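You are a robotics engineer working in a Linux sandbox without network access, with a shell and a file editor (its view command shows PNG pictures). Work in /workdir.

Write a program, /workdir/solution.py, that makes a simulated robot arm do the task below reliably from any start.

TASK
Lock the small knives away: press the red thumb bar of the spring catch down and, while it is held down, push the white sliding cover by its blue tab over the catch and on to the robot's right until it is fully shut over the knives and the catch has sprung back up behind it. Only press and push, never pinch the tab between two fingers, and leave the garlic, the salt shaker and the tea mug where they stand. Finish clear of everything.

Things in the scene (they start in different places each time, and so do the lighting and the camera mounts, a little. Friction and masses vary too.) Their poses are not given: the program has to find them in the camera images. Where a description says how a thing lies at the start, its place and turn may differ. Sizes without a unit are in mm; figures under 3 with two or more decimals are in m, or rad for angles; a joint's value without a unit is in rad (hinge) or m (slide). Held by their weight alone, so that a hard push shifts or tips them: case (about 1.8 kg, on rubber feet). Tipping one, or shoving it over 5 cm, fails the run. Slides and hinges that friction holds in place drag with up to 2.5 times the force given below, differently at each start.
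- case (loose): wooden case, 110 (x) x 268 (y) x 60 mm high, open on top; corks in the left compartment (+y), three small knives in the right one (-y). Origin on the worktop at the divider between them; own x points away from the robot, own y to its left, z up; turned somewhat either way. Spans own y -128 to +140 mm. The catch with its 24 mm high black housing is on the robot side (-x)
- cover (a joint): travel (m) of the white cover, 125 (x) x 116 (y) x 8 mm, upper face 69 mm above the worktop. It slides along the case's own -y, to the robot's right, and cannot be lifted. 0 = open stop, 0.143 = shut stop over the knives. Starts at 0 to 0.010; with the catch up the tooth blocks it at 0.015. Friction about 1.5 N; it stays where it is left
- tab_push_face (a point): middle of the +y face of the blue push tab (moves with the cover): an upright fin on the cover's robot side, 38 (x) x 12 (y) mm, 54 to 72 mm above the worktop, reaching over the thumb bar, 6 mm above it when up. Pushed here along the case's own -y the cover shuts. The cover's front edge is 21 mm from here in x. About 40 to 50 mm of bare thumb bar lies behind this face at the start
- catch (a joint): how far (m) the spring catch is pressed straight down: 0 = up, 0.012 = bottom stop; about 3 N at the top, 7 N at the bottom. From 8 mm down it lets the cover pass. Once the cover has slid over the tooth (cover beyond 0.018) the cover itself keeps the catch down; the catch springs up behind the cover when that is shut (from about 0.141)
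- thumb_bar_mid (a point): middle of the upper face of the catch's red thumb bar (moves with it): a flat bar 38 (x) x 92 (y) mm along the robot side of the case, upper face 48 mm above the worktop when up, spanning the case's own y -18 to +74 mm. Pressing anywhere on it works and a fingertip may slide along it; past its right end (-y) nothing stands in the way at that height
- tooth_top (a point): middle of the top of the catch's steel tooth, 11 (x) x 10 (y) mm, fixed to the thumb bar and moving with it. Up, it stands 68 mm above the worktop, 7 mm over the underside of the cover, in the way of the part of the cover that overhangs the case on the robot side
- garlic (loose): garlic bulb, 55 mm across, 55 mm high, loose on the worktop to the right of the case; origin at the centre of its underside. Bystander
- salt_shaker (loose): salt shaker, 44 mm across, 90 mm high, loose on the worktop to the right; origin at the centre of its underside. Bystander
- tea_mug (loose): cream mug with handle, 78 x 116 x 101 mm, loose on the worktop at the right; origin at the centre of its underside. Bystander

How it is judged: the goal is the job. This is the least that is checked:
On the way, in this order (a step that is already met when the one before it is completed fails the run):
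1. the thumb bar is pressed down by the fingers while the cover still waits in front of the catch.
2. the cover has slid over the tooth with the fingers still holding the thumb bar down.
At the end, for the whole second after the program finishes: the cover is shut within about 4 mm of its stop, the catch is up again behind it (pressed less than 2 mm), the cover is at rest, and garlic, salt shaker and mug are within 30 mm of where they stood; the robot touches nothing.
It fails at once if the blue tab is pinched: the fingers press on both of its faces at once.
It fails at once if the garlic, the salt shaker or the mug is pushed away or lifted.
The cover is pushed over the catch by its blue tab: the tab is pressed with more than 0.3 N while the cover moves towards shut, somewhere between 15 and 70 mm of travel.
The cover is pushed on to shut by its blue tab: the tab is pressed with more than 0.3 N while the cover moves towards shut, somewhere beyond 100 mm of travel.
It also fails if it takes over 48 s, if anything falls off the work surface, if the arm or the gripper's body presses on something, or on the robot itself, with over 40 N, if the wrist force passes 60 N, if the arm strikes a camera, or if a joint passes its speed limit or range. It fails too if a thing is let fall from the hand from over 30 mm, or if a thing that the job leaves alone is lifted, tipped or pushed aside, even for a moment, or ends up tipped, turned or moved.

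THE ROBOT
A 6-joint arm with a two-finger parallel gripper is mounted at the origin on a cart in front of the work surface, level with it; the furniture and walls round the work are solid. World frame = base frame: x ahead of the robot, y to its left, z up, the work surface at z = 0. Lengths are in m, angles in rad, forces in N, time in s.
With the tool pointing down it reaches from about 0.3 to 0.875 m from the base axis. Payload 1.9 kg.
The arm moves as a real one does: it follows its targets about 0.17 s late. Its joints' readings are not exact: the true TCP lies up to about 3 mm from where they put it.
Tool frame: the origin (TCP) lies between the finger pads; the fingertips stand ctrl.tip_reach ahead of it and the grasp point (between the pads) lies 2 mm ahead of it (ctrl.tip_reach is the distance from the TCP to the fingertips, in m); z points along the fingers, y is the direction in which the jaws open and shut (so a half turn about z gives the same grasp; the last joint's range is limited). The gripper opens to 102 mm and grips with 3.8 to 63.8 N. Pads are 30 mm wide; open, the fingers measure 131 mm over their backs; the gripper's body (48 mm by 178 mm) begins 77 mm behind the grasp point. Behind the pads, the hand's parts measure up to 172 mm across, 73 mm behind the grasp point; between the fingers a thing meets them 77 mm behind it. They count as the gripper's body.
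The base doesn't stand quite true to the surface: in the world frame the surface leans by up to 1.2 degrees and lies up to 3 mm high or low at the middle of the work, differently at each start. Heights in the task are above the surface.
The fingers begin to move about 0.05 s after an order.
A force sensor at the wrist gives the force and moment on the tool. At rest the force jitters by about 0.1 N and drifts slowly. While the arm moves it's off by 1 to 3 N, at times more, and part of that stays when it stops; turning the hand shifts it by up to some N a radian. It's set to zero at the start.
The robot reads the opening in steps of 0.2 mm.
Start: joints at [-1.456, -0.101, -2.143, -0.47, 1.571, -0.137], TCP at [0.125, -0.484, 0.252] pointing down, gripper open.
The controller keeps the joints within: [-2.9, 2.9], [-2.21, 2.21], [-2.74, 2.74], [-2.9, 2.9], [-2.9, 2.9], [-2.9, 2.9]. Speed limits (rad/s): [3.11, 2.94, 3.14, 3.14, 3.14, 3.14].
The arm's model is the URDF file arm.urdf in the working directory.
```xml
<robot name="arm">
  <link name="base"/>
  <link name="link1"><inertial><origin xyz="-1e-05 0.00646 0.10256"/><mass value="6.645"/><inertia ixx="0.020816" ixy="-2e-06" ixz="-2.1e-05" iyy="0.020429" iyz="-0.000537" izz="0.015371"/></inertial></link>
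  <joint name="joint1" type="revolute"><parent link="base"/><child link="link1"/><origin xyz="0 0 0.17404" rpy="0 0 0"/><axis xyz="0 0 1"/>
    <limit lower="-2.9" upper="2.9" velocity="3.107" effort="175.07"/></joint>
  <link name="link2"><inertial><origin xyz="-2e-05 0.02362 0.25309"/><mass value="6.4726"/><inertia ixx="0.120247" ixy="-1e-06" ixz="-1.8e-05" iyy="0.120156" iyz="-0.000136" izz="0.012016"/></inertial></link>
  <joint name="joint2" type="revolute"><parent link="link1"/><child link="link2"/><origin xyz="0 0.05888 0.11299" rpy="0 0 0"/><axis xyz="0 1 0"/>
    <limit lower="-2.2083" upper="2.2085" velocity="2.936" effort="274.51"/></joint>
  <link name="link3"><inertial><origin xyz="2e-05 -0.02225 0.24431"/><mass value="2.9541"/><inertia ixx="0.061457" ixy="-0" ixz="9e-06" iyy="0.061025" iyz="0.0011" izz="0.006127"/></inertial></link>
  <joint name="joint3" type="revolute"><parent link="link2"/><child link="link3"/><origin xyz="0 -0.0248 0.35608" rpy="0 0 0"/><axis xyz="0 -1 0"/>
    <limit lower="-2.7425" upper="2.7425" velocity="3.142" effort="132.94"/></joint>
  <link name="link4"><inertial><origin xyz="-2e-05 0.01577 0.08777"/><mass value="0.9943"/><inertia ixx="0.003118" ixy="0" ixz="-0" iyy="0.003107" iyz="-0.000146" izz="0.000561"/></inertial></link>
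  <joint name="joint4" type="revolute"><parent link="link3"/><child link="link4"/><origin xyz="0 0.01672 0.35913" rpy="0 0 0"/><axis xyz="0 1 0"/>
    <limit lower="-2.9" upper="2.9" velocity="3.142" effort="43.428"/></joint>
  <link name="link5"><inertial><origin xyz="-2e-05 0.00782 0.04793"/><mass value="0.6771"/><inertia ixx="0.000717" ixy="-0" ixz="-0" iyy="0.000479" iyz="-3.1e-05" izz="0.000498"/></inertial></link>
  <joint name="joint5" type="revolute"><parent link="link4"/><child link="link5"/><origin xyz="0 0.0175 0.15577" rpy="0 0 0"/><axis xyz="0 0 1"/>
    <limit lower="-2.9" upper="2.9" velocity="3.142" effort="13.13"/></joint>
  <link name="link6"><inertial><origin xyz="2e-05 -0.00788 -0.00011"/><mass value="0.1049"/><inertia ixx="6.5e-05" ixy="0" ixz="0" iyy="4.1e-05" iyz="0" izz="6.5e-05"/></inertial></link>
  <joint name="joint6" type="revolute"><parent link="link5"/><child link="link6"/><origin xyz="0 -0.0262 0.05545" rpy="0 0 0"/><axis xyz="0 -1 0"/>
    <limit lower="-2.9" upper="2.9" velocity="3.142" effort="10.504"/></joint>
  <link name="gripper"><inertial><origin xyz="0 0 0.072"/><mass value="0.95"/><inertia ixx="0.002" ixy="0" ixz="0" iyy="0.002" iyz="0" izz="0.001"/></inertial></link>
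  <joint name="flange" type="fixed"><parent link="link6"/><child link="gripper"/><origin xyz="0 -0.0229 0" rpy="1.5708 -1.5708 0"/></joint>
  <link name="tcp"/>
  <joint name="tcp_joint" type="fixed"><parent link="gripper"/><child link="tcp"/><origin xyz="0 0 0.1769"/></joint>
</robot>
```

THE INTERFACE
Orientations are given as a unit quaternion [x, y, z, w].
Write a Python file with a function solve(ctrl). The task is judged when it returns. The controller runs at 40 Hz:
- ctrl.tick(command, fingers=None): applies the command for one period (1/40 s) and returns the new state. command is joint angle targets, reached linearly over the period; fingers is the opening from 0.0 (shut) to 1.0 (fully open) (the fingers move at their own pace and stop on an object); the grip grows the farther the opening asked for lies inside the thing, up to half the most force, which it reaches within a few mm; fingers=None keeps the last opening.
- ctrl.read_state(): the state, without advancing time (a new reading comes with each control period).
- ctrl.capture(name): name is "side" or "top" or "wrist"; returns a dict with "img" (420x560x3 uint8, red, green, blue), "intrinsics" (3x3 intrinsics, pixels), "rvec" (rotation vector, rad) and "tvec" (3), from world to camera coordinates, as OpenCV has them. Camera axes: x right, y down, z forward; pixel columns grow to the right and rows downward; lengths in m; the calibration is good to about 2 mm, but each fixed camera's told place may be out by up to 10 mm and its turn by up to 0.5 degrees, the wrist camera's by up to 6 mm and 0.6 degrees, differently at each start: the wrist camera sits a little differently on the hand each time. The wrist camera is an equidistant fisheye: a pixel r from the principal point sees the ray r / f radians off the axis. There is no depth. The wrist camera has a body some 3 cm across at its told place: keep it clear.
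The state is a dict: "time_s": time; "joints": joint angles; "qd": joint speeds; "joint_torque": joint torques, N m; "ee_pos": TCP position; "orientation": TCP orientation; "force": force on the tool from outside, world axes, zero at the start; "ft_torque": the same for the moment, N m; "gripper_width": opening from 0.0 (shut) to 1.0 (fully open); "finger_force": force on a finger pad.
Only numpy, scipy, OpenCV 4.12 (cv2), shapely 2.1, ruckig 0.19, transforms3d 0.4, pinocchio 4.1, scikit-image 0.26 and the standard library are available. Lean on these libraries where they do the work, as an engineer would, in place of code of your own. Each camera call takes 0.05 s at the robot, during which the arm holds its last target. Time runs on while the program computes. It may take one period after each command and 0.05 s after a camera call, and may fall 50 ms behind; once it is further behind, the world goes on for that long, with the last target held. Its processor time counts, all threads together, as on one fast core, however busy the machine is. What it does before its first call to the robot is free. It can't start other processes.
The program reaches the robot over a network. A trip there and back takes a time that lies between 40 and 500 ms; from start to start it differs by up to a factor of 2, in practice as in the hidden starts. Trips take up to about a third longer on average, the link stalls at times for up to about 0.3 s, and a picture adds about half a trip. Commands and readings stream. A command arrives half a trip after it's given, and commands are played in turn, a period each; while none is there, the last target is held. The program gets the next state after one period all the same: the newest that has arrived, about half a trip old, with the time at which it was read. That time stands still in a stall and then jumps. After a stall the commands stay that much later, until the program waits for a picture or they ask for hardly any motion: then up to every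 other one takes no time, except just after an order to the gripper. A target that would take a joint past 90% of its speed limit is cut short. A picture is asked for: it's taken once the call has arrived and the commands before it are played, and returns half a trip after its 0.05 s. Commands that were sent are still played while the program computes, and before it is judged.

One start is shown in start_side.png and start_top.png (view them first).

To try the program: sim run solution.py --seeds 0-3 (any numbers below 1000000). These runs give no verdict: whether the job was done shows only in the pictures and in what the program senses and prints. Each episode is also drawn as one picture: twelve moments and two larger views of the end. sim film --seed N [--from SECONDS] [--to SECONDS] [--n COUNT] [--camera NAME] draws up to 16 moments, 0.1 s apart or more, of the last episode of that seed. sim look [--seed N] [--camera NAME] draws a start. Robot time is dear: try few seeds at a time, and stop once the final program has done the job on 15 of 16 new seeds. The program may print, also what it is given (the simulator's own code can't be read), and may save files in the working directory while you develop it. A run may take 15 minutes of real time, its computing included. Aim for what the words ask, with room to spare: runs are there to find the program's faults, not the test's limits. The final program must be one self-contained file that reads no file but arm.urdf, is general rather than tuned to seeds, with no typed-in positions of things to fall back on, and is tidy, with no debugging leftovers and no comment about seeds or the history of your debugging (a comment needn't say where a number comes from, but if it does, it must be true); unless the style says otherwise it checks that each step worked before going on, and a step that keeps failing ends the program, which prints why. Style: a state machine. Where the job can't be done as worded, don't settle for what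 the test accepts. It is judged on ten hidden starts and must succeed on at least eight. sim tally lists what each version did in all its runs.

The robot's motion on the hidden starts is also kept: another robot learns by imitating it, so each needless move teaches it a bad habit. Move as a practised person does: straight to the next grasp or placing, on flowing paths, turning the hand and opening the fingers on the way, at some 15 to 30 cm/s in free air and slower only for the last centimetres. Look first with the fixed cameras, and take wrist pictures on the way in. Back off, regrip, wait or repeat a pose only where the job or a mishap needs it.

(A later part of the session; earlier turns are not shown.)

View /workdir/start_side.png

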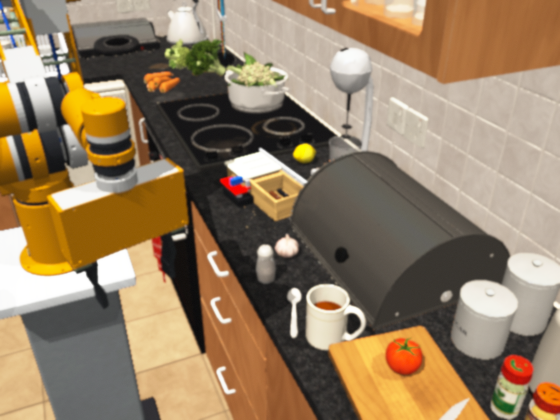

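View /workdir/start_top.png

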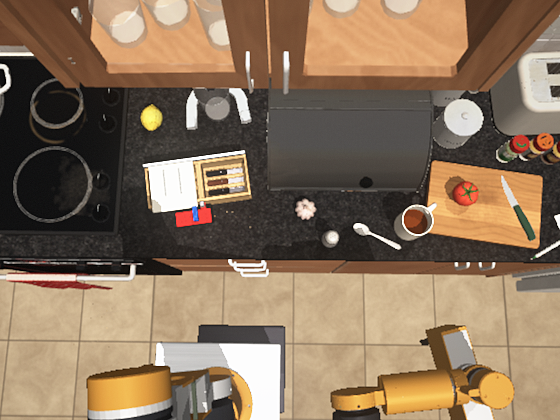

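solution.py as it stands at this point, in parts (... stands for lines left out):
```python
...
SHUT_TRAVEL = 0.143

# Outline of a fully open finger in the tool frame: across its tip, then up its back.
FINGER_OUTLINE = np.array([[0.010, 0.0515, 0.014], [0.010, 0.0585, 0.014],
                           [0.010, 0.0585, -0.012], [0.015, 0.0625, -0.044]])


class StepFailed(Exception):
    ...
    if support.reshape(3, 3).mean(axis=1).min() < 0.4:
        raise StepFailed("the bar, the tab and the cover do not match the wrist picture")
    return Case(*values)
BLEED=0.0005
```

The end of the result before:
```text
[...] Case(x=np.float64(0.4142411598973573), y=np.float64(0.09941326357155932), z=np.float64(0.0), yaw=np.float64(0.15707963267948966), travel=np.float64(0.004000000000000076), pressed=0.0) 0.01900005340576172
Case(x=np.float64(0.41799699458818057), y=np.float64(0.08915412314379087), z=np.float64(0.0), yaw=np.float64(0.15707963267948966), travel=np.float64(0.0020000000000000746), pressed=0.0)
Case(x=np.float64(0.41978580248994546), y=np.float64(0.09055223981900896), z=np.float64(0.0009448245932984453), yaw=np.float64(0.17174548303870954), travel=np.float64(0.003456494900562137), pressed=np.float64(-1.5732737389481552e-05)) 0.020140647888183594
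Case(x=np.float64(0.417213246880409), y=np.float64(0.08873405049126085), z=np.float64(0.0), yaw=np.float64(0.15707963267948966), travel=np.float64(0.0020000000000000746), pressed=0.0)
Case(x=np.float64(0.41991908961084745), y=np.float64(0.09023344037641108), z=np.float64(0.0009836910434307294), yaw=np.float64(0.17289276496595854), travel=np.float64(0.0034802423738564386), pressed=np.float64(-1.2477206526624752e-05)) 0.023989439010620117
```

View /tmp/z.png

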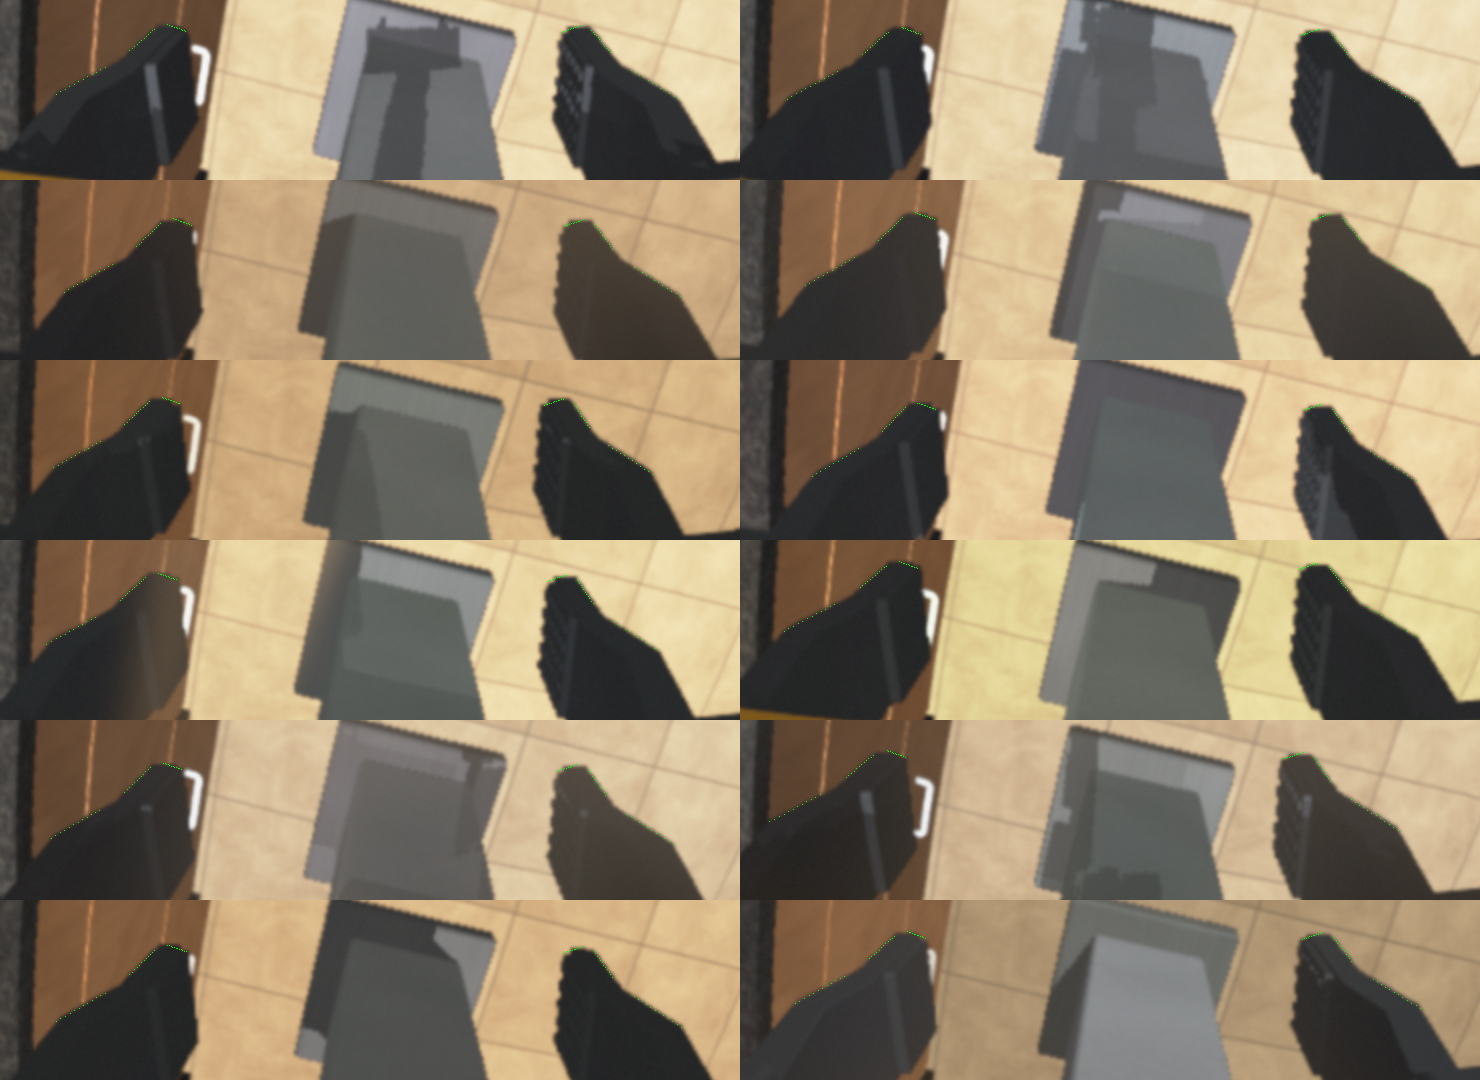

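```bash
cd /workdir; python - <<'E'
s=open('solution.py').read()
s=s.replace('BLEED=0.0005\n','')
s=s.replace('''np.array([[0.010, 0.0515, 0.014], [0.010, 0.0585, 0.014],
                           [0.010, 0.0585, -0.012], [0.015, 0.0625, -0.044]])
''','''np.array([[0.0110, 0.0535, 0.014], [0.0115, 0.0604, 0.014],
                           [0.0135, 0.0588, -0.019], [0.0125, 0.0687, -0.0446]])
FINGER_BACK = 0.009     # from the TCP to where the back of a shut finger meets the tab
BLEED = 0.0005          # how far the bar's red spreads past its edge in a wrist picture

LANE_X = -0.002         # the fingertips' track along the bar, clear of the cover's edge
LANDING_GAP = 0.013     # between finger and tab when the fingertips come down
HOVER_X = -0.020        # from here the fingers do not hide the bar from the wrist camera
HOVER_Z = 0.115
PRESS_DEPTH = 0.0102    # the catch lets the cover pass from 8 mm and bottoms out at 12 mm
OVER_TOOTH = 0.035      # travel at which the cover is well over the tooth

FREE_SPEED = 0.28
CATCH_SPEED = 0.045
SLIDE_SPEED = 0.10
TOUCH_SPEED = 0.016
SEAT_SPEED = 0.007
TOUCH_FORCE = 2.0
SEAT_FORCE = 3.0
JAM_FORCE = 18.0
MAX_TRIES = 3
''')
s+='''

# ---------------------------------------------------------------- moving

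class Arm:
    """Moves the shut fingertips, pointing down and with the jaws along the case's y."""

    def __init__(self, ctrl):
        self.model = pin.buildModelFromUrdf("arm.urdf")
        self.data = self.model.createData()
        self.tcp = self.model.getFrameId("tcp")
        self.ctrl = ctrl
        self.state = ctrl.read_state()
        self.history = [self.state]
        self.joints = np.array(self.state["joints"])
        self.velocity = np.zeros(4)
        self.acceleration = np.zeros(4)

    def tool(self, joints):
        pin.framesForwardKinematics(self.model, self.data, np.asarray(joints))
        return self.data.oMf[self.tcp].copy()

    def pose(self, case, joints):
        """Fingertip x, y, z and hand yaw in the catch frame."""
        tool = self.tool(joints)
        tip = case.from_world(tool.translation + self.ctrl.tip_reach * tool.rotation[:, 2])
        return np.append(tip, np.arctan2(tool.rotation[1, 0], tool.rotation[0, 0]) - case.yaw)

    def tip(self, case):
        """The measured fingertip position in the catch frame."""
        return self.pose(case, self.state["joints"])[:3]

    def force(self, case, first=3, last=0):
        """The median force, along the case's axes, from `first` to `last` periods ago."""
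        states = self.history[-first:len(self.history) - last]
        return np.median([state["force"] for state in states], axis=0) @ case.axes()

    def joints_for(self, case, pose):
        position = case.to_world(pose[:3]) + [0, 0, self.ctrl.tip_reach]
        rotation = Rotation.from_euler("xz", [np.pi, case.yaw + pose[3]]).as_matrix()
        joints = self.joints.copy()
        for _ in range(60):
            tool = self.tool(joints)
            error = np.append(position - tool.translation, pin.log3(rotation @ tool.rotation.T))
            if np.linalg.norm(error) < 1e-6:
                if np.all(np.abs(joints) < self.model.upperPositionLimit - 0.02):
                    return joints
                break
            jacobian = pin.computeFrameJacobian(self.model, self.data, joints, self.tcp,
                                                pin.LOCAL_WORLD_ALIGNED)
            step = np.linalg.solve(jacobian, error)
            joints += step * min(1.0, 0.2 / np.abs(step).max())
        raise StepFailed("the case is out of the arm's reach")

    def send(self, joints):
        self.joints = joints
        self.state = self.ctrl.tick(joints, fingers=0.0)
        self.history.append(self.state)

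    def hold(self, seconds, until=lambda: False):
        for _ in range(round(seconds / DT)):
            if until():
                return True
            self.send(self.joints)
        return False

    def swing(self, case, point):
        """Sweep round the base to a point, on a straight line in joint space."""
        start, goal = self.joints, self.joints_for(case, np.append(point, 0.0))
        path = [self.tool(q).translation for q in np.linspace(start, goal, 12)]
        length = np.linalg.norm(np.diff(path, axis=0), axis=1).sum()
        scale = max(length, 0.25 * np.abs(goal - start).max())
        plan = InputParameter(1)
        plan.current_position, plan.target_position = [0.0], [scale]
        plan.max_velocity, plan.max_acceleration, plan.max_jerk = [FREE_SPEED], [0.7], [4.0]
        for out in follow(plan):
            self.send(start + (goal - start) * out.new_position[0] / scale)

    def glide(self, case, point, speed, end_velocity=(0, 0, 0), until=lambda: False):
        """Carry on from the present motion to a point; True if `until` cut the move short.

        `speed` is one limit or one for each axis. Each axis arrives as soon as it can.
        """
        plan = InputParameter(4)
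        plan.current_position = self.pose(case, self.joints)
        plan.current_velocity, plan.current_acceleration = self.velocity, self.acceleration
        plan.target_position = np.append(point, 0.0)
        plan.target_velocity = np.append(end_velocity, 0.0)
        plan.max_velocity = np.append(np.broadcast_to(speed, 3), 0.6)
        plan.max_acceleration, plan.max_jerk = [0.5, 0.5, 0.5, 3.0], [5.0, 5.0, 5.0, 30.0]
        plan.synchronization = Synchronization.No
        for out in follow(plan):
            self.velocity, self.acceleration = np.array(out.new_velocity), np.array(out.new_acceleration)
            self.send(self.joints_for(case, np.array(out.new_position)))
            if until():
                return True
        return False


def follow(plan):
    """The samples of a jerk-limited move, one for each control period."""
    generator = Ruckig(plan.degrees_of_freedom, DT)
    out = OutputParameter(plan.degrees_of_freedom)
    result = Result.Working
    while result == Result.Working:
        result = generator.update(plan, out)
        out.pass_to_input(plan)
        yield out


# ---------------------------------------------------------------- the job

class Job:
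    """The state machine. Each state does one step, checks it and returns the next state."""

    def __init__(self, ctrl):
        self.ctrl = ctrl
        self.arm = Arm(ctrl)
        self.case = None
        self.mount_error = None
        self.free_force = None
        self.slide_z = None

    def run(self):
        state, failures = self.survey, 0
        while state:
            try:
                state = state()
            except StepFailed as reason:
                failures += 1
                print(f"{state.__name__} failed: {reason}")
                if state in (self.descend, self.press, self.pass_catch, self.slide, self.seat):
                    self.lift()
                if failures == MAX_TRIES:
                    print("Giving up: the knives are not locked away.")
                    return
                state = self.survey if state in (self.survey, self.approach) else self.look

    def finger_y(self, travel):
        """Where the fingertips are when they touch the tab of a cover at this travel."""
        return TAB_FACE - travel + FINGER_BACK

    def landing_y(self):
        return self.finger_y(self.case.travel) + LANDING_GAP

    def load(self):
        """The force of the case on the fingers: y against the push, z upward."""
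        return self.arm.force(self.case) - self.free_force

    def jammed(self):
        return np.linalg.norm(self.load()) > JAM_FORCE

    def wrist_view(self):
        self.arm.hold(0.15)
        return View(self.ctrl.capture("wrist"), fisheye=True, mount_error=self.mount_error)

    def lift(self):
        """Back off the tab and rise clear of the case."""
        y = self.arm.tip(self.case)[1] + LANDING_GAP
        self.arm.glide(self.case, [HOVER_X, y, HOVER_Z], (0.04, 0.08, 0.2))

    def survey(self):
        """Find the case with the top camera and check the wrist camera's mount."""
        if self.mount_error is None:
            tool = self.arm.tool(self.arm.state["joints"])
            self.mount_error = wrist_mount_error(self.ctrl.capture("wrist"), tool)
        self.case = spot_case(View(self.ctrl.capture("top")), np.radians(np.arange(-42, 43, 3)))
        return self.approach

    def approach(self):
        """Swing over the bar, shutting the fingers on the way."""
        self.arm.swing(self.case, [HOVER_X, self.landing_y(), HOVER_Z])
        if self.arm.state["gripper_width"] > 0.03:
            raise StepFailed("the fingers did not shut")
        return self.look

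    def look(self):
        """Measure the case from close by and choose how to go on."""
        view = self.wrist_view()
        guess = spot_case(view, self.case.yaw + np.radians([-6, -3, 0, 3, 6]))
        self.case = measure_case(view, guess, [0.005, 0.005, 0.005, 0.05, 0.005, 0.0001])
        print(self.case)
        return self.descend

    def descend(self):
        """Come down behind the tab to just above the bar."""
        self.free_force = self.arm.force(self.case, 5)
        if self.arm.glide(self.case, [LANE_X, self.landing_y(), BAR_TOP + 0.006], (0.1, 0.1, 0.15),
                          (0, 0, -TOUCH_SPEED), until=lambda: self.load()[2] > 6.0):
            raise StepFailed("the fingers met something above the thumb bar")
        return self.press

    def press(self):
        """Feel for the top of the bar and press it down from there."""
        arm, case, y = self.arm, self.case, self.landing_y()

        def touched():
            return arm.tip(case)[2] < BAR_TOP + 0.006 and self.load()[2] > TOUCH_FORCE

        if not (arm.glide(case, [LANE_X, y, BAR_TOP - 0.013], TOUCH_SPEED, until=touched)
                or arm.hold(0.7, until=touched)):
            raise StepFailed("the fingers did not feel the thumb bar")
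        top = arm.pose(case, arm.history[-3]["joints"])[2]
        print("top", top)
        self.slide_z = top - PRESS_DEPTH
        arm.glide(case, [LANE_X, y, self.slide_z], 0.03)
        if not arm.hold(1.0, until=lambda: arm.tip(case)[2] < top - 0.009):
            raise StepFailed("the thumb bar did not go down")
        return self.pass_catch

    def pass_catch(self):
        """Slide along the pressed bar and push the cover over the tooth."""
        if self.arm.glide(self.case, [LANE_X, self.finger_y(OVER_TOOTH), self.slide_z], CATCH_SPEED,
                          (0, -CATCH_SPEED, 0), until=self.jammed):
            raise StepFailed("the cover did not pass the tooth")
        return self.slide

    def slide(self):
        """Push the cover on to just short of its stop."""
        if self.arm.glide(self.case, [LANE_X, self.finger_y(SHUT_TRAVEL - 0.004), self.slide_z], SLIDE_SPEED,
                          (0, -SEAT_SPEED, 0), until=self.jammed):
            raise StepFailed("the cover stuck on its way")
        return self.seat

    def seat(self):
        """Creep on until the stop is felt."""
        arm, case = self.arm, self.case
        arm.glide(case, [LANE_X, self.finger_y(SHUT_TRAVEL + 0.008), self.slide_z], SEAT_SPEED, until=lambda: self.load()[1]>9)
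        self.lift()
        return self.verify

    def verify(self):
        view = self.wrist_view()
        guess = Case(**{**vars(self.case), "travel": SHUT_TRAVEL})
        print(measure_case(view, guess, [0.002, 0.002, 0.001, 0.02, 0.005, 0.005]))


def solve(ctrl):
    Job(ctrl).run()
'''
open('solution.py','w').write(s)
E
cat > dev/mk.sh <<'E'
cd /workdir; cp ${1:-solution.py} dev/logged.py; cat >> dev/logged.py <<'F'

def solve(ctrl):
    import pickle,sys,hashlib
    L=[];P=[]
    class C:
        tip_reach=ctrl.tip_reach
        def read_state(s):return ctrl.read_state()
        def capture(s,n):
            c=ctrl.capture(n);P.append((n,c));return c
        def tick(s,q,fingers=None):
            st=ctrl.tick(q,fingers);f=sys._getframe()
            while f.f_back.f_code.co_name!='run':f=f.f_back
            L.append((f.f_code.co_name,np.array(q),st,dict(vars(job.case))));return st
    job=Job(C())
    try:job.run()
    finally:
        h=hashlib.md5([c for n,c in P if n=='top'][0]['tvec'].tobytes()).hexdigest()[:6];print('log',h,job.mount_error)
        pickle.dump((L,P,job.mount_error),open(f'dev/log_{h}.pkl','wb'))
F
E
cat > dev/show.py <<'E'
import sys;sys.path.insert(0,'.')
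import solution as S,pickle,numpy as np
np.set_printoptions(precision=1,suppress=True,floatmode='fixed')
L,P,m=pickle.load(open(f'dev/log_{sys.argv[1]}.pkl','rb'))
class C:
    tip_reach=.014
    def read_state(s):return L[0][2]
a=S.Arm(C());f0=None
for i,(n,q,st,c) in enumerate(L):
    if n in('approach',):continue
    c=S.Case(**c)
    if f0 is None:f0=st['force']
    if i%int(sys.argv[2])==0 and (len(sys.argv)<4 or n in sys.argv[3:]):print(f"{n[:7]:7s} {st['time_s']:.2f}",a.pose(c,q)[:3]*1e3,a.pose(c,st['joints'])[:3]*1e3,(st['force']-f0)@c.axes())
E
sh dev/mk.sh; sim run dev/logged.py --seeds 1 | tee /tmp/o; python dev/show.py $(grep -o 'log [0-9a-f]*' /tmp/o | cut -c5-) 2
```

```text
seed 1: ran (20.87 s)
  peaks (forces smoothed over 0.04 s; joint_speed as a share of its limit): {'wrist_N': 12.28, 'joint_speed': 0.29}
  printed:
    Case(x=np.float64(0.41972082381046466), y=np.float64(0.08986321351293772), z=np.float64(-0.0001782850964681654), yaw=np.float64(0.17252858285718684), travel=np.float64(0.0035631293915801563), pressed=np.float64(-1.9137423838275928e-05))
    top 0.05053070299704428
    verify failed: the bar, the tab and the cover do not match the wrist picture
    Case(x=np.float64(0.41850169186623837), y=np.float64(0.08237071484433191), z=np.float64(-0.00018074936119476956), yaw=np.float64(0.1907923502840379), travel=np.float64(0.1453527989433379), pressed=np.float64(-9.316679776838071e-06))
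    press failed: the fingers did not feel the thumb bar
    Case(x=np.float64(0.4183553447103605), y=np.float64(0.08230193362632317), z=np.float64(-0.0002925933391929128), yaw=np.float64(0.19399166609991522), travel=np.float64(0.14569175226701508), pressed=np.float64(-6.089198515178504e-06))
    press failed: the fingers did not feel the thumb bar
    Giving up: the knives are not locked away.
    log 7d859d [ 0.00354207 -0.00124519  0.00088983]
seed 1 drawn, picture: /workdir/pics/film_14_1.png
1 run
look    3.82 [-20.0  52.0 115.0] [-15.0  38.1 117.0] [0.0 0.0 0.0]
look    3.88 [-20.0  52.0 115.0] [-17.1  44.1 116.2] [-1.0  0.4 -0.4]
look    3.92 [-20.0  52.0 115.0] [-18.3  47.5 115.7] [-1.2  0.2 -0.5]
descend 4.22 [-22.9  62.6 115.2] [-22.6  61.8 115.3] [-0.5 -0.5  0.2]
descend 4.27 [-22.6  62.3 114.8] [-22.7  61.9 115.3] [-0.4 -0.5  0.3]
descend 4.32 [-21.3  61.0 113.6] [-22.7  62.0 115.3] [-0.4 -0.4  0.2]
descend 4.37 [-18.8  58.9 111.1] [-22.8  62.1 115.3] [-0.5 -0.4  0.4]
descend 4.41 [-15.3  56.4 107.3] [-22.8  62.2 115.2] [-0.7 -0.3  0.4]
descend 4.47 [-11.3  54.1 102.3] [-22.7  62.2 115.2] [-0.7 -0.3  0.3]
descend 4.52 [-7.5 52.8 96.1] [-22.4  62.2 114.8] [-0.5 -0.2  0.7]
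descend 4.57 [-4.5 52.5 88.9] [-21.4  61.6 113.8] [-0.6 -0.2  0.8]
descend 4.60 [-2.7 52.4 81.4] [-20.1  60.8 112.9] [-0.7 -0.4  1.4]
descend 4.64 [-2.1 52.4 74.2] [-17.8  59.4 111.1] [-0.2 -0.6  1.2]
descend 4.71 [-2.0 52.4 67.9] [-13.2  56.8 106.4] [-0.1 -1.6  0.7]
descend 4.77 [-2.0 52.4 62.8] [ -9.3  54.9 100.2] [-0.2 -1.0  1.1]
descend 4.82 [-2.0 52.4 58.9] [-6.6 53.8 93.6] [-0.4 -0.6  0.6]
descend 4.87 [-2.0 52.4 56.3] [-4.9 53.2 86.1] [ 0.1 -0.2  0.6]
descend 4.91 [-2.0 52.4 54.8] [-4.1 53.0 79.8] [-0.5 -0.7  0.0]
descend 4.95 [-2.0 52.4 54.0] [-3.8 52.8 73.8] [-1.2 -1.0 -0.2]
press   5.00 [-2.0 52.4 53.2] [-3.5 52.8 67.6] [-1.1 -0.7  0.6]
press   5.06 [-2.0 52.4 52.4] [-3.2 52.7 61.8] [-1.3 -0.2 -0.1]
press   5.10 [-2.0 52.4 51.6] [-3.2 52.7 58.6] [-0.3 -0.1 -0.0]
press   5.15 [-2.0 52.4 50.8] [-3.2 52.7 55.9] [-0.5 -0.5  0.2]
press   5.22 [-2.0 52.4 50.0] [-2.8 52.7 54.1] [-0.5 -0.1  0.1]
press   5.27 [-2.0 52.4 49.2] [-2.3 52.7 53.7] [-0.4 -0.2  0.1]
press   5.31 [-2.0 52.4 48.4] [-1.8 52.6 53.5] [-0.7 -0.2  0.6]
press   5.36 [-2.0 52.4 47.6] [-1.5 52.6 53.2] [-0.6 -0.6  0.7]
press   5.42 [-2.0 52.4 46.8] [-1.3 52.6 52.4] [-0.6 -0.5  0.4]
press   5.46 [-2.0 52.4 46.0] [-1.4 52.5 51.7] [-0.6 -0.5  0.6]
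press   5.52 [-2.0 52.4 45.2] [-1.5 52.5 50.5] [-0.6 -0.3  0.8]
press   5.56 [-2.0 52.4 44.4] [-1.5 52.5 49.8] [-1.4  0.0  3.2]
press   5.62 [-2.0 52.4 43.5] [-1.5 52.5 48.7] [-1.8  0.5  3.4]
press   5.66 [-2.0 52.4 42.2] [-1.5 52.5 48.0] [-1.5  0.2  3.6]
press   5.72 [-2.0 52.4 41.0] [-1.6 52.5 47.0] [-1.6  0.3  3.7]
press   5.77 [-2.0 52.4 40.4] [-1.6 52.5 46.1] [-1.2  0.3  4.3]
press   5.82 [-2.0 52.4 40.3] [-1.6 52.5 45.3] [-1.6  0.3  4.4]
press   5.87 [-2.0 52.4 40.3] [-1.6 52.5 44.4] [-1.7  0.3  5.0]
press   5.92 [-2.0 52.4 40.3] [-1.6 52.5 43.3] [-1.5  0.7  5.1]
press   5.97 [-2.0 52.4 40.3] [-1.7 52.5 42.2] [-0.2  0.4  5.3]
press   6.01 [-2.0 52.4 40.3] [-1.7 52.5 41.5] [1.2 0.7 5.7]
pass_ca 6.03 [-2.0 52.3 40.3] [-1.8 52.5 41.1] [1.8 0.6 5.9]
pass_ca 6.09 [-2.0 51.6 40.3] [-1.8 52.5 40.7] [1.7 1.0 5.9]
pass_ca 6.16 [-2.0 49.9 40.3] [-1.7 52.5 40.6] [0.8 1.0 5.9]
pass_ca 6.22 [-2.0 47.7 40.3] [-1.7 52.5 40.6] [0.1 1.1 6.0]
pass_ca 6.27 [-2.0 45.5 40.3] [-1.7 52.5 40.6] [-0.3  1.3  6.0]
pass_ca 6.32 [-2.0 43.2 40.3] [-1.7 52.4 40.6] [-1.3  2.5  5.9]
pass_ca 6.37 [-2.0 41.0 40.3] [-1.7 52.3 40.5] [-1.9  5.0  5.8]
pass_ca 6.41 [-2.0 38.7 40.3] [-1.7 51.6 40.5] [-1.0  4.9  6.4]
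pass_ca 6.45 [-2.0 36.5 40.3] [-1.7 50.4 40.5] [-0.7  4.6  5.9]
pass_ca 6.51 [-2.0 34.2 40.3] [-1.7 48.2 40.3] [-0.6  4.3  6.1]
pass_ca 6.56 [-2.0 32.0 40.3] [-1.8 46.1 40.1] [-0.7  5.0  6.2]
pass_ca 6.60 [-2.0 29.7 40.3] [-1.8 44.3 40.1] [-0.8  4.6  5.8]
pass_ca 6.67 [-2.0 27.5 40.3] [-1.8 41.6 40.1] [-0.7  8.5  6.0]
pass_ca 6.71 [-2.0 25.2 40.3] [-1.8 40.0 40.0] [-1.5  7.3  6.7]
pass_ca 6.76 [-2.0 23.0 40.3] [-1.8 37.8 40.0] [-0.6  7.7  6.2]
pass_ca 6.82 [-2.0 20.7 40.3] [-1.9 35.3 40.0] [-0.7  8.1  5.3]
pass_ca 6.85 [-2.0 18.5 40.3] [-1.9 33.9 40.0] [-0.8  8.3  5.7]
pass_ca 6.92 [-2.0 16.2 40.3] [-1.9 31.0 40.0] [-1.4  8.3  6.0]
pass_ca 6.95 [-2.0 14.0 40.3] [-1.9 29.6 40.0] [-1.5  8.3  6.5]
pass_ca 7.01 [-2.0 11.7 40.3] [-1.9 27.0 40.0] [-1.4  7.9  6.3]
pass_ca 7.07 [-2.0  9.5 40.3] [-1.9 24.4 40.0] [-1.1  7.5  6.5]
pass_ca 7.11 [-2.0  7.2 40.3] [-1.9 22.5 40.0] [-1.5  8.6  6.9]
slide   7.17 [-2.0  4.9 40.3] [-1.9 19.9 40.0] [-1.7  8.5  6.5]
slide   7.20 [-2.0  1.9 40.3] [-1.9 18.4 40.0] [-1.9  8.2  6.5]
slide   7.27 [-2.0 -2.2 40.3] [-1.9 15.4 39.9] [-1.8  7.5  6.8]
slide   7.31 [-2.0 -7.0 40.3] [-1.9 13.5 39.9] [-2.3  7.7  7.2]
slide   7.35 [ -2.0 -12.0  40.3] [-2.0 11.7 39.9] [-2.6  7.8  7.3]
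slide   7.42 [ -2.0 -17.0  40.3] [-2.0  8.5 39.9] [-2.2  8.1  7.2]
slide   7.46 [ -2.0 -22.0  40.3] [-2.0  6.2 39.9] [-2.1  8.3  8.0]
slide   7.50 [ -2.0 -27.0  40.3] [-2.0  3.5 39.9] [-2.5  8.2  8.2]
slide   7.57 [ -2.0 -32.0  40.3] [-2.0 -1.7 39.8] [-3.3  8.2  7.8]
slide   7.60 [ -2.0 -37.0  40.3] [-2.0 -4.6 39.8] [-3.2  8.5  7.9]
slide   7.67 [ -2.0 -42.0  40.3] [ -2.1 -10.9  39.8] [-3.9  7.2  8.5]
slide   7.72 [ -2.0 -47.0  40.3] [ -2.1 -15.8  39.8] [-3.8  8.0  9.2]
slide   7.77 [ -2.0 -52.0  40.3] [ -2.1 -20.8  39.8] [-4.0  7.4  9.4]
slide   7.82 [ -2.0 -57.0  40.3] [ -2.2 -25.8  39.8] [-4.0  8.0  9.5]
slide   7.83 [ -2.0 -62.0  40.3] [ -2.2 -27.5  39.8] [-3.6  8.2  9.0]
slide   7.92 [ -2.0 -67.0  40.3] [ -2.6 -36.3  39.7] [ 1.2  4.3 -0.8]
slide   7.97 [ -2.0 -72.0  40.3] [ -2.6 -41.3  39.8] [ 2.2  4.6 -1.1]
slide   8.02 [ -2.0 -77.0  40.3] [ -2.7 -46.3  39.7] [ 1.3  5.1 -0.6]
slide   8.06 [ -2.0 -82.0  40.3] [ -2.7 -50.5  39.7] [ 0.8  5.7 -1.0]
slide   8.12 [ -2.0 -86.8  40.3] [ -2.7 -56.3  39.7] [ 1.1  4.7 -0.4]
slide   8.17 [ -2.0 -90.8  40.3] [ -2.7 -61.4  39.7] [ 0.6  4.1 -0.5]
slide   8.20 [ -2.0 -93.6  40.3] [ -2.8 -64.8  39.6] [ 0.1  5.4 -1.0]
slide   8.27 [ -2.0 -95.2  40.3] [ -2.8 -71.8  39.6] [-1.5  4.5 -0.5]
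slide   8.32 [ -2.0 -95.8  40.3] [ -2.8 -77.0  39.6] [-2.2  4.2 -0.7]
seat    8.37 [ -2.0 -96.2  40.3] [ -2.8 -81.9  39.6] [-2.5  4.3 -0.4]
seat    8.40 [ -2.0 -96.5  40.3] [ -2.8 -84.9  39.7] [-2.0  3.8 -0.7]
seat    8.47 [ -2.0 -96.9  40.3] [ -2.8 -89.9  39.7] [-2.6  3.7 -1.5]
seat    8.52 [ -2.0 -97.2  40.3] [ -2.7 -92.5  39.8] [-3.1  3.7 -1.0]
seat    8.53 [ -2.0 -97.6  40.3] [ -2.7 -93.1  39.8] [-3.1  3.7 -1.0]
seat    8.61 [ -2.0 -97.9  40.3] [ -2.5 -95.0  40.0] [-3.1  4.0 -0.9]
seat    8.67 [ -2.0 -98.3  40.3] [ -2.4 -95.6  40.1] [-3.5  3.9 -0.7]
seat    8.71 [ -2.0 -98.6  40.3] [ -2.3 -96.0  40.1] [-3.3  3.7 -0.7]
seat    8.77 [ -2.0 -99.0  40.3] [ -2.2 -96.4  40.2] [-3.4  3.9 -0.5]
seat    8.81 [ -2.0 -99.3  40.3] [ -2.1 -96.9  40.3] [-0.8  0.9  0.5]
seat    8.85 [ -2.0 -99.7  40.3] [ -1.9 -97.3  40.4] [-2.7  2.4  0.2]
seat    8.91 [  -2.0 -100.0   40.3] [ -1.9 -97.8  40.5] [-2.9  2.9 -0.4]
seat    8.97 [  -2.0 -100.4   40.3] [ -1.9 -98.3  40.5] [-2.4  2.8 -0.2]
seat    9.02 [  -2.0 -100.7   40.3] [ -1.9 -98.7  40.5] [-2.4  2.8 -0.4]
seat    9.07 [  -2.0 -101.1   40.3] [ -1.8 -99.1  40.5] [-2.2  2.9 -0.2]
seat    9.12 [  -2.0 -101.4   40.3] [ -1.9 -99.2  40.4] [-2.6  4.9  0.8]
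seat    9.15 [  -2.0 -101.8   40.3] [ -1.8 -99.3  40.4] [-2.0  5.7  1.2]
seat    9.22 [  -2.0 -102.1   40.3] [ -1.7 -99.6  40.5] [-0.4  5.6 -0.0]
seat    9.27 [  -2.0 -102.5   40.3] [ -1.6 -99.9  40.5] [ 0.1  5.7 -1.2]
seat    9.31 [  -2.0 -102.8   40.3] [  -1.6 -100.2   40.5] [ 0.5  5.9 -1.2]
seat    9.34 [  -2.0 -103.2   40.3] [  -1.5 -100.4   40.5] [ 0.4  5.8 -1.2]
seat    9.42 [  -2.0 -103.5   40.3] [  -1.5 -100.9   40.5] [ 0.7  5.9 -1.6]
seat    9.46 [  -2.0 -103.9   40.3] [  -1.5 -101.2   40.5] [ 0.9  5.8 -1.7]
seat    9.52 [  -2.0 -104.2   40.3] [  -1.5 -101.6   40.5] [ 0.9  5.7 -1.5]
seat    9.56 [  -2.0 -104.6   40.3] [  -1.5 -101.9   40.5] [ 1.2  5.8 -1.4]
seat    9.62 [  -2.0 -104.9   40.3] [  -1.5 -102.3   40.6] [ 1.0  5.8 -1.4]
seat    9.67 [  -2.0 -105.3   40.3] [  -1.5 -102.7   40.5] [ 1.2  5.6 -1.5]
seat    9.72 [  -2.0 -105.6   40.3] [  -1.5 -103.0   40.5] [ 1.2  5.7 -1.4]
seat    9.76 [  -2.0 -106.0   40.3] [  -1.5 -103.3   40.5] [ 1.0  5.8 -1.3]
seat    9.81 [  -2.0 -106.3   40.3] [  -1.5 -103.7   40.5] [ 1.0  5.6 -1.2]
seat    9.86 [  -2.0 -106.7   40.3] [  -1.5 -104.0   40.5] [ 0.9  5.7 -1.5]
seat    9.92 [  -2.0 -107.0   40.3] [  -1.5 -104.4   40.6] [ 0.8  5.8 -1.6]
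seat    9.97 [  -2.0 -107.4   40.3] [  -1.5 -104.8   40.5] [ 0.8  5.7 -1.8]
seat    10.02 [  -2.0 -107.7   40.3] [  -1.5 -105.1   40.5] [ 0.9  5.9 -1.7]
seat    10.06 [  -2.0 -108.0   40.3] [  -1.5 -105.4   40.5] [ 1.1  5.8 -1.5]
seat    10.11 [  -2.0 -108.0   40.3] [  -1.5 -105.7   40.5] [ 1.0  5.7 -1.3]
seat    10.16 [  -2.4 -107.6   40.7] [  -1.5 -106.1   40.5] [ 1.0  5.6 -1.3]
seat    10.22 [  -3.6 -106.4   41.9] [  -1.5 -106.5   40.5] [ 1.2  5.5 -1.4]
seat    10.27 [  -5.4 -104.0   44.4] [  -1.5 -106.8   40.5] [ 1.2  5.5 -1.4]
seat    10.30 [  -7.4 -100.8   48.2] [  -1.5 -107.0   40.5] [ 1.3  5.4 -1.5]
seat    10.34 [ -9.4 -97.6  53.2] [  -1.5 -107.2   40.5] [ 1.6  5.5 -1.4]
seat    10.42 [-11.4 -94.8  59.4] [  -1.7 -107.2   40.7] [ 1.8  3.8 -1.4]
seat    10.43 [-13.4 -93.2  66.9] [  -1.8 -107.2   40.9] [ 1.5  2.4 -0.3]
seat    10.51 [-15.4 -92.7  75.2] [  -4.1 -106.5   42.5] [ 0.2 -1.6 -0.3]
seat    10.57 [-17.4 -92.6  83.6] [  -6.6 -103.9   45.3] [-0.5 -0.6 -0.9]
seat    10.62 [-19.1 -92.6  91.6] [  -8.6 -101.2   49.3] [ 0.0 -0.7 -0.7]
seat    10.66 [-19.9 -92.6  98.6] [-10.1 -99.0  53.6] [-1.0 -0.6 -0.1]
seat    10.72 [-20.0 -92.6 104.4] [-12.2 -96.5  61.0] [-1.0 -0.5  0.3]
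seat    10.77 [-20.0 -92.6 108.8] [-13.8 -95.2  68.5] [-1.2  0.6 -0.3]
seat    10.80 [-20.0 -92.6 112.1] [-14.7 -94.8  74.0] [-1.2  1.0 -0.2]
seat    10.85 [-20.0 -92.6 114.1] [-15.9 -94.3  82.5] [-1.4  0.8  1.2]
seat    10.91 [-20.0 -92.6 114.9] [-16.8 -94.0  92.0] [-0.4  0.1  1.4]
seat    10.96 [-20.0 -92.6 115.0] [-17.6 -93.7  98.9] [-0.8 -0.1  2.2]
verify  11.01 [-20.0 -92.6 115.0] [-18.0 -93.6 104.7] [-1.1 -0.5  0.8]
verify  11.07 [-20.0 -92.6 115.0] [-18.2 -93.5 110.0] [-1.3 -0.1  1.4]
verify  11.10 [-20.0 -92.6 115.0] [-18.3 -93.5 112.2] [-0.9 -0.4  1.1]
look    11.37 [-20.0 -92.6 115.0] [-20.4 -92.6 113.9] [-0.3 -0.4  0.5]
look    11.41 [-20.0 -92.6 115.0] [-20.5 -92.6 113.9] [-0.3 -0.4  0.2]
look    11.47 [-20.0 -92.6 115.0] [-20.5 -92.6 113.9] [-0.3 -0.5  0.3]
descend 11.73 [-19.1 -85.1 115.0] [-19.2 -85.1 114.7] [-0.5 -0.6  0.2]
descend 11.80 [-18.7 -85.5 114.7] [-19.2 -85.1 114.8] [-0.5 -0.5  0.3]
descend 11.85 [-17.5 -86.5 113.4] [-19.2 -85.1 114.9] [-0.6 -0.5  0.4]
descend 11.90 [-15.0 -87.9 110.9] [-19.1 -85.1 114.9] [-0.6 -0.4  0.4]
descend 11.95 [-11.7 -89.0 107.1] [-19.1 -85.2 114.9] [-0.6 -0.6  0.3]
descend 12.00 [ -8.2 -89.3 102.1] [-19.0 -85.2 115.0] [-0.4 -0.7  0.3]
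descend 12.03 [ -5.1 -89.4  95.9] [-18.8 -85.4 114.9] [-0.7 -0.5  0.3]
descend 12.10 [ -3.0 -89.4  88.7] [-17.0 -86.4 114.5] [-0.2  0.1  0.1]
descend 12.15 [ -2.2 -89.4  81.3] [-14.6 -87.6 113.1] [-0.7 -0.3  0.8]
descend 12.19 [ -2.0 -89.4  74.1] [-12.3 -88.5 110.8] [-1.2  0.3  1.7]
descend 12.23 [ -2.0 -89.4  67.8] [-10.0 -89.4 107.5] [-0.7  0.3  1.4]
descend 12.28 [ -2.0 -89.4  62.7] [ -7.6 -90.0 103.3] [-0.3 -0.0  0.7]
descend 12.35 [ -2.0 -89.4  58.9] [ -4.5 -90.5  93.7] [ 0.3 -0.7  0.3]
descend 12.39 [ -2.0 -89.4  56.3] [ -3.5 -90.5  87.6] [ 0.2 -0.9  0.7]
descend 12.44 [ -2.0 -89.4  54.8] [ -2.7 -90.4  80.4] [-0.3 -0.8  0.4]
descend 12.50 [ -2.0 -89.4  53.9] [ -2.2 -90.4  72.5] [-1.0 -0.2  1.3]
press   12.55 [ -2.0 -89.4  53.1] [ -2.3 -90.3  66.5] [ 0.1 -0.3  0.9]
press   12.60 [ -2.0 -89.4  52.3] [ -2.5 -90.2  61.7] [-0.6  0.1  0.3]
press   12.63 [ -2.0 -89.4  51.5] [ -2.6 -90.2  59.1] [-0.7 -0.3  0.5]
press   12.70 [ -2.0 -89.4  50.7] [ -2.7 -90.1  55.7] [-0.9 -0.4  0.7]
press   12.72 [ -2.0 -89.4  49.9] [ -2.5 -90.1  55.0] [-1.0 -0.7  0.4]
press   12.79 [ -2.0 -89.4  49.1] [ -2.0 -90.1  54.1] [-0.9 -0.4  0.5]
press   12.83 [ -2.0 -89.4  48.3] [ -1.7 -90.1  53.8] [-0.4 -0.4  0.5]
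press   12.89 [ -2.0 -89.4  47.5] [ -1.3 -90.0  53.3] [-0.3 -0.4  0.6]
press   12.94 [ -2.0 -89.4  46.7] [ -1.2 -89.9  52.6] [-0.2 -0.2  0.8]
press   12.99 [ -2.0 -89.4  45.9] [ -1.3 -89.8  51.7] [-0.3 -0.8  0.7]
press   13.05 [ -2.0 -89.4  45.1] [ -1.4 -89.7  50.6] [-0.7 -0.2  0.8]
press   13.09 [ -2.0 -89.4  44.3] [ -1.6 -89.6  49.7] [-0.5  0.2  0.4]
press   13.13 [ -2.0 -89.4  43.5] [ -1.7 -89.5  48.9] [-0.4 -0.1  0.9]
press   13.20 [ -2.0 -89.4  42.7] [ -1.8 -89.5  47.6] [-0.8 -0.3  0.8]
press   13.25 [ -2.0 -89.4  41.9] [ -1.8 -89.4  46.7] [-0.1  0.0  0.7]
press   13.30 [ -2.0 -89.4  41.1] [ -1.9 -89.4  45.8] [-0.3  0.0  0.7]
press   13.33 [ -2.0 -89.4  40.3] [ -1.9 -89.4  45.3] [-0.2 -0.2  0.5]
press   13.39 [ -2.0 -89.4  39.5] [ -1.9 -89.4  44.3] [-0.6 -0.1  0.4]
press   13.45 [ -2.0 -89.4  38.7] [ -1.9 -89.4  43.3] [-0.7 -0.6  0.7]
press   13.49 [ -2.0 -89.4  37.9] [ -2.0 -89.4  42.7] [-0.8 -0.3  0.6]
press   13.55 [ -2.0 -89.4  37.1] [ -2.0 -89.4  41.7] [-0.5 -0.2  0.7]
press   13.58 [ -2.0 -89.4  36.3] [ -2.1 -89.3  41.1] [-0.9 -0.4  0.4]
press   13.65 [ -2.0 -89.4  35.5] [ -2.1 -89.3  40.0] [-0.3 -0.4  0.3]
press   13.70 [ -2.0 -89.4  35.1] [ -2.1 -89.3  39.2] [-0.6 -0.4  0.1]
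press   13.75 [ -2.0 -89.4  35.0] [ -2.2 -89.3  38.3] [-0.3 -0.4  0.6]
press   13.79 [ -2.0 -89.4  35.0] [ -2.2 -89.3  37.7] [-0.3 -0.4  0.3]
press   13.85 [ -2.0 -89.4  35.0] [ -2.3 -89.2  36.7] [-0.3 -0.1 -0.0]
press   13.90 [ -2.0 -89.4  35.0] [ -2.4 -89.2  35.9] [-0.5 -0.3  0.3]
press   13.93 [ -2.0 -89.4  35.0] [ -2.5 -89.2  35.4] [-0.7 -0.2  0.2]
press   14.00 [ -2.0 -89.4  35.0] [ -2.6 -89.1  34.8] [-0.6 -0.3  0.3]
press   14.04 [ -2.0 -89.4  35.0] [ -2.6 -89.1  34.7] [-0.5 -0.3  0.5]
press   14.09 [ -2.0 -89.4  35.0] [ -2.5 -89.1  34.8] [-0.6 -0.2  0.6]
press   14.15 [ -2.0 -89.4  35.0] [ -2.4 -89.2  34.9] [-0.4 -0.3  0.5]
press   14.19 [ -2.0 -89.4  35.0] [ -2.2 -89.2  35.0] [-0.4 -0.4  0.8]
press   14.24 [ -2.0 -89.4  35.0] [ -2.1 -89.3  35.0] [-0.5 -0.2  0.6]
press   14.29 [ -2.0 -89.4  35.0] [ -2.0 -89.3  35.1] [-0.5 -0.1  0.6]
press   14.34 [ -2.0 -89.4  35.0] [ -2.0 -89.3  35.1] [-0.6 -0.2  0.5]
press   14.38 [ -2.0 -89.4  35.0] [ -2.0 -89.3  35.1] [-0.7 -0.3  0.5]
press   14.45 [ -2.0 -89.4  35.0] [ -2.0 -89.3  35.1] [-0.8 -0.2  0.4]
lift    14.49 [ -2.1 -89.2  35.1] [ -2.0 -89.3  35.1] [-0.6 -0.2  0.5]
lift    14.54 [ -2.8 -88.5  35.8] [ -2.0 -89.3  35.1] [-0.6 -0.2  0.5]
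lift    14.59 [ -4.4 -86.7  37.7] [ -2.0 -89.3  35.0] [-0.6 -0.2  0.4]
lift    14.65 [ -6.4 -84.0  40.8] [ -2.0 -89.3  35.0] [-0.6 -0.3  0.4]
lift    14.70 [ -8.4 -81.0  45.2] [ -2.0 -89.3  35.0] [-0.5 -0.3  0.4]
lift    14.74 [-10.4 -78.5  50.8] [ -1.9 -89.2  35.2] [-0.4 -0.6  0.4]
lift    14.80 [-12.4 -76.9  57.7] [ -2.6 -88.4  35.9] [ 0.1 -0.9  0.2]
lift    14.84 [-14.4 -76.4  65.7] [ -4.0 -87.1  36.8] [-0.2 -0.3  0.3]
lift    14.90 [-16.4 -76.3  74.5] [ -6.4 -84.5  39.3] [-0.6 -0.9 -0.1]
lift    14.95 [-18.3 -76.3  83.2] [ -8.2 -82.1  43.0] [-1.1 -0.7 -0.5]
lift    15.00 [-19.6 -76.3  91.3] [ -9.9 -79.9  47.7] [-0.2 -0.8  0.6]
lift    15.04 [-20.0 -76.3  98.4] [-11.5 -78.4  52.4] [-0.6 -0.3 -0.1]
lift    15.10 [-20.0 -76.3 104.2] [-13.5 -77.1  60.5] [-1.2 -0.8  0.2]
lift    15.15 [-20.0 -76.3 108.7] [-15.1 -76.5  68.6] [-0.9 -0.9 -0.1]
lift    15.20 [-20.0 -76.3 112.0] [-16.2 -76.1  77.4] [-1.3 -0.8 -0.8]
lift    15.24 [-20.0 -76.3 114.0] [-16.6 -76.0  84.7] [-0.3 -0.6  0.7]
lift    15.30 [-20.0 -76.3 114.9] [-17.6 -75.8  93.5] [-0.9  0.4  0.2]
lift    15.34 [-20.0 -76.3 115.0] [-18.1 -75.7  98.9] [-0.8 -0.8  0.2]
look    15.40 [-20.0 -76.3 115.0] [-18.4 -75.7 105.2] [-0.3 -0.5  1.2]
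look    15.43 [-20.0 -76.3 115.0] [-18.4 -75.7 108.2] [-1.1 -0.6  1.5]
look    15.50 [-20.0 -76.3 115.0] [-18.5 -75.7 112.6] [-0.3 -0.3  0.8]
descend 15.80 [-20.1 -76.2 115.1] [-20.5 -75.8 114.1] [-0.6 -0.2  0.1]
descend 15.86 [-19.7 -76.6 114.8] [-20.6 -75.9 114.0] [-0.8 -0.2  0.2]
descend 15.90 [-18.5 -77.8 113.5] [-20.5 -75.9 114.1] [-0.7 -0.2  0.1]
descend 15.97 [-16.0 -80.2 111.0] [-20.5 -76.0 114.3] [-0.8 -0.3  0.4]
descend 16.02 [-12.6 -83.2 107.2] [-20.3 -76.1 114.5] [-0.8 -0.3  0.5]
descend 16.07 [ -9.0 -86.1 102.2] [-20.2 -76.3 114.6] [-1.0 -0.3  0.4]
descend 16.11 [ -5.7 -88.3  96.0] [-19.7 -76.6 114.6] [-1.6 -0.4  0.2]
descend 16.17 [ -3.4 -89.4  88.8] [-17.7 -78.1 114.3] [-1.1  0.8  1.2]
descend 16.19 [ -2.3 -89.7  81.4] [-16.5 -79.0 113.7] [-1.2  0.0  0.8]
descend 16.27 [ -2.0 -89.7  74.2] [-12.6 -82.3 109.9] [-0.4  0.7  0.7]
descend 16.32 [ -2.0 -89.7  67.8] [ -9.7 -84.7 105.8] [-0.0 -0.1  1.3]
descend 16.37 [ -2.0 -89.7  62.7] [ -6.9 -86.8 100.4] [-0.6 -0.4  0.9]
descend 16.42 [ -2.0 -89.7  58.9] [ -4.7 -88.3  93.8] [-0.6 -0.5  0.7]
descend 16.46 [ -2.0 -89.7  56.3] [ -3.6 -89.0  87.6] [-0.3 -0.3  0.1]
descend 16.52 [ -2.0 -89.7  54.8] [ -2.9 -89.5  79.0] [-1.2 -0.4  0.1]
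descend 16.57 [ -2.0 -89.7  53.9] [ -2.5 -89.7  72.2] [-1.0 -0.3 -0.3]
press   16.62 [ -2.0 -89.7  53.1] [ -2.3 -89.8  66.4] [ 0.0 -0.6  0.0]
press   16.67 [ -2.0 -89.7  52.3] [ -2.4 -89.7  61.6] [-0.7 -0.9  0.1]
press   16.72 [ -2.0 -89.7  51.5] [ -2.6 -89.7  58.0] [-0.7 -0.1 -0.2]
press   16.77 [ -2.0 -89.7  50.7] [ -2.5 -89.7  55.6] [-0.5 -0.4 -0.0]
press   16.82 [ -2.0 -89.7  49.9] [ -2.3 -89.8  54.5] [-0.7 -0.1 -0.1]
press   16.87 [ -2.0 -89.7  49.1] [ -1.9 -89.9  54.0] [-0.5 -0.2  0.2]
press   16.91 [ -2.0 -89.7  48.3] [ -1.6 -90.0  53.7] [-0.4 -0.5  0.4]
press   16.95 [ -2.0 -89.7  47.5] [ -1.4 -90.1  53.4] [-0.7 -0.3  0.9]
press   17.01 [ -2.0 -89.7  46.7] [ -1.2 -90.2  52.6] [-0.6 -0.4  0.7]
press   17.07 [ -2.0 -89.7  45.9] [ -1.3 -90.1  51.6] [-0.9 -0.2  0.4]
press   17.11 [ -2.0 -89.7  45.1] [ -1.4 -90.1  50.7] [-0.6 -0.2  0.5]
press   17.17 [ -2.0 -89.7  44.3] [ -1.6 -90.0  49.5] [-0.4 -0.0  0.5]
press   17.20 [ -2.0 -89.7  43.5] [ -1.7 -90.0  48.9] [-0.6  0.0  0.1]
press   17.26 [ -2.0 -89.7  42.7] [ -1.8 -89.9  47.8] [-0.8 -0.5  0.3]
press   17.31 [ -2.0 -89.7  41.9] [ -1.9 -89.9  46.9] [-0.4 -0.5  0.1]
press   17.37 [ -2.0 -89.7  41.1] [ -1.9 -89.9  45.9] [-0.5 -0.6 -0.0]
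press   17.42 [ -2.0 -89.7  40.3] [ -1.9 -89.9  45.0] [-0.7 -0.4  0.3]
press   17.47 [ -2.0 -89.7  39.5] [ -2.0 -89.9  44.2] [-0.3 -0.3  0.5]
press   17.52 [ -2.0 -89.7  38.7] [ -2.0 -89.9  43.4] [-0.3 -0.3  0.4]
press   17.52 [ -2.0 -89.7  37.9] [ -2.0 -89.9  43.4] [-0.3 -0.3  0.4]
press   17.62 [ -2.0 -89.7  37.1] [ -2.1 -89.9  41.7] [-0.7 -0.1  0.3]
press   17.66 [ -2.0 -89.7  36.3] [ -2.1 -89.8  41.0] [-0.8 -0.2  0.3]
press   17.72 [ -2.0 -89.7  35.6] [ -2.2 -89.8  40.0] [-0.3  0.1  0.3]
press   17.77 [ -2.0 -89.7  35.1] [ -2.2 -89.8  39.3] [-0.8 -0.1  0.5]
press   17.81 [ -2.0 -89.7  35.0] [ -2.2 -89.8  38.8] [-0.6 -0.2  0.6]
press   17.87 [ -2.0 -89.7  35.0] [ -2.2 -89.8  38.0] [-0.2 -0.2  0.8]
press   17.92 [ -2.0 -89.7  35.0] [ -2.3 -89.8  37.2] [-0.3 -0.2  0.5]
press   17.97 [ -2.0 -89.7  35.0] [ -2.4 -89.7  36.3] [-0.4 -0.2  0.4]
press   18.02 [ -2.0 -89.7  35.0] [ -2.5 -89.6  35.5] [-0.7 -0.2  0.4]
press   18.03 [ -2.0 -89.7  35.0] [ -2.6 -89.6  35.3] [-0.6 -0.1  0.3]
press   18.12 [ -2.0 -89.7  35.0] [ -2.6 -89.5  34.7] [-0.4 -0.4  0.4]
press   18.16 [ -2.0 -89.7  35.0] [ -2.6 -89.5  34.7] [-0.6 -0.4  0.5]
press   18.21 [ -2.0 -89.7  35.0] [ -2.5 -89.5  34.8] [-0.5 -0.4  0.5]
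press   18.27 [ -2.0 -89.7  35.0] [ -2.3 -89.6  34.9] [-0.5 -0.5  0.6]
press   18.32 [ -2.0 -89.7  35.0] [ -2.1 -89.6  35.0] [-0.5 -0.4  0.5]
press   18.37 [ -2.0 -89.7  35.0] [ -2.1 -89.7  35.1] [-0.5 -0.5  0.6]
press   18.41 [ -2.0 -89.7  35.0] [ -2.0 -89.7  35.1] [-0.6 -0.6  0.6]
press   18.45 [ -2.0 -89.7  35.0] [ -2.0 -89.7  35.1] [-0.8 -0.3  0.6]
press   18.52 [ -2.0 -89.7  35.0] [ -2.0 -89.7  35.1] [-0.7 -0.4  0.6]
lift    18.57 [ -2.1 -89.6  35.1] [ -2.0 -89.7  35.1] [-0.7 -0.4  0.6]
lift    18.61 [ -2.8 -88.9  35.8] [ -2.0 -89.7  35.1] [-0.6 -0.4  0.5]
lift    18.66 [ -4.4 -87.0  37.7] [ -2.0 -89.7  35.1] [-0.7 -0.5  0.6]
lift    18.72 [ -6.4 -84.3  40.8] [ -2.0 -89.7  35.1] [-0.6 -0.4  0.5]
lift    18.77 [ -8.4 -81.4  45.2] [ -2.0 -89.7  35.1] [-0.7 -0.3  0.4]
lift    18.81 [-10.4 -78.8  50.8] [ -1.9 -89.6  35.3] [-0.4 -0.7  0.2]
lift    18.87 [-12.4 -77.3  57.7] [ -2.8 -88.6  36.1] [-0.2 -0.8  0.9]
lift    18.92 [-14.4 -76.7  65.7] [ -4.7 -86.8  37.3] [-0.5 -0.8 -0.0]
lift    18.97 [-16.4 -76.7  74.5] [ -6.8 -84.4  39.8] [-0.7 -0.2 -0.4]
lift    19.02 [-18.3 -76.7  83.2] [ -8.6 -82.0  43.9] [-1.0 -0.1  0.1]
lift    19.04 [-19.6 -76.7  91.3] [ -9.3 -81.0  46.3] [-1.1 -0.3  0.1]
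lift    19.11 [-20.0 -76.7  98.4] [-11.4 -78.7  53.4] [-0.7 -0.1 -0.7]
lift    19.14 [-20.0 -76.7 104.2] [-12.6 -77.8  57.6] [-0.9 -1.0 -0.7]
lift    19.22 [-20.0 -76.7 108.7] [-15.2 -76.8  68.7] [-0.6 -0.5  0.4]
lift    19.27 [-20.0 -76.7 112.0] [-16.3 -76.4  77.3] [-0.1 -0.7 -0.2]
lift    19.32 [-20.0 -76.7 114.0] [-17.1 -76.3  86.0] [-0.4 -1.1  0.9]
lift    19.37 [-20.0 -76.7 114.9] [-17.8 -76.1  93.8] [-0.8 -0.9  0.7]
lift    19.42 [-20.0 -76.7 115.0] [-18.1 -76.1 100.5] [-0.6 -0.2  1.1]
```

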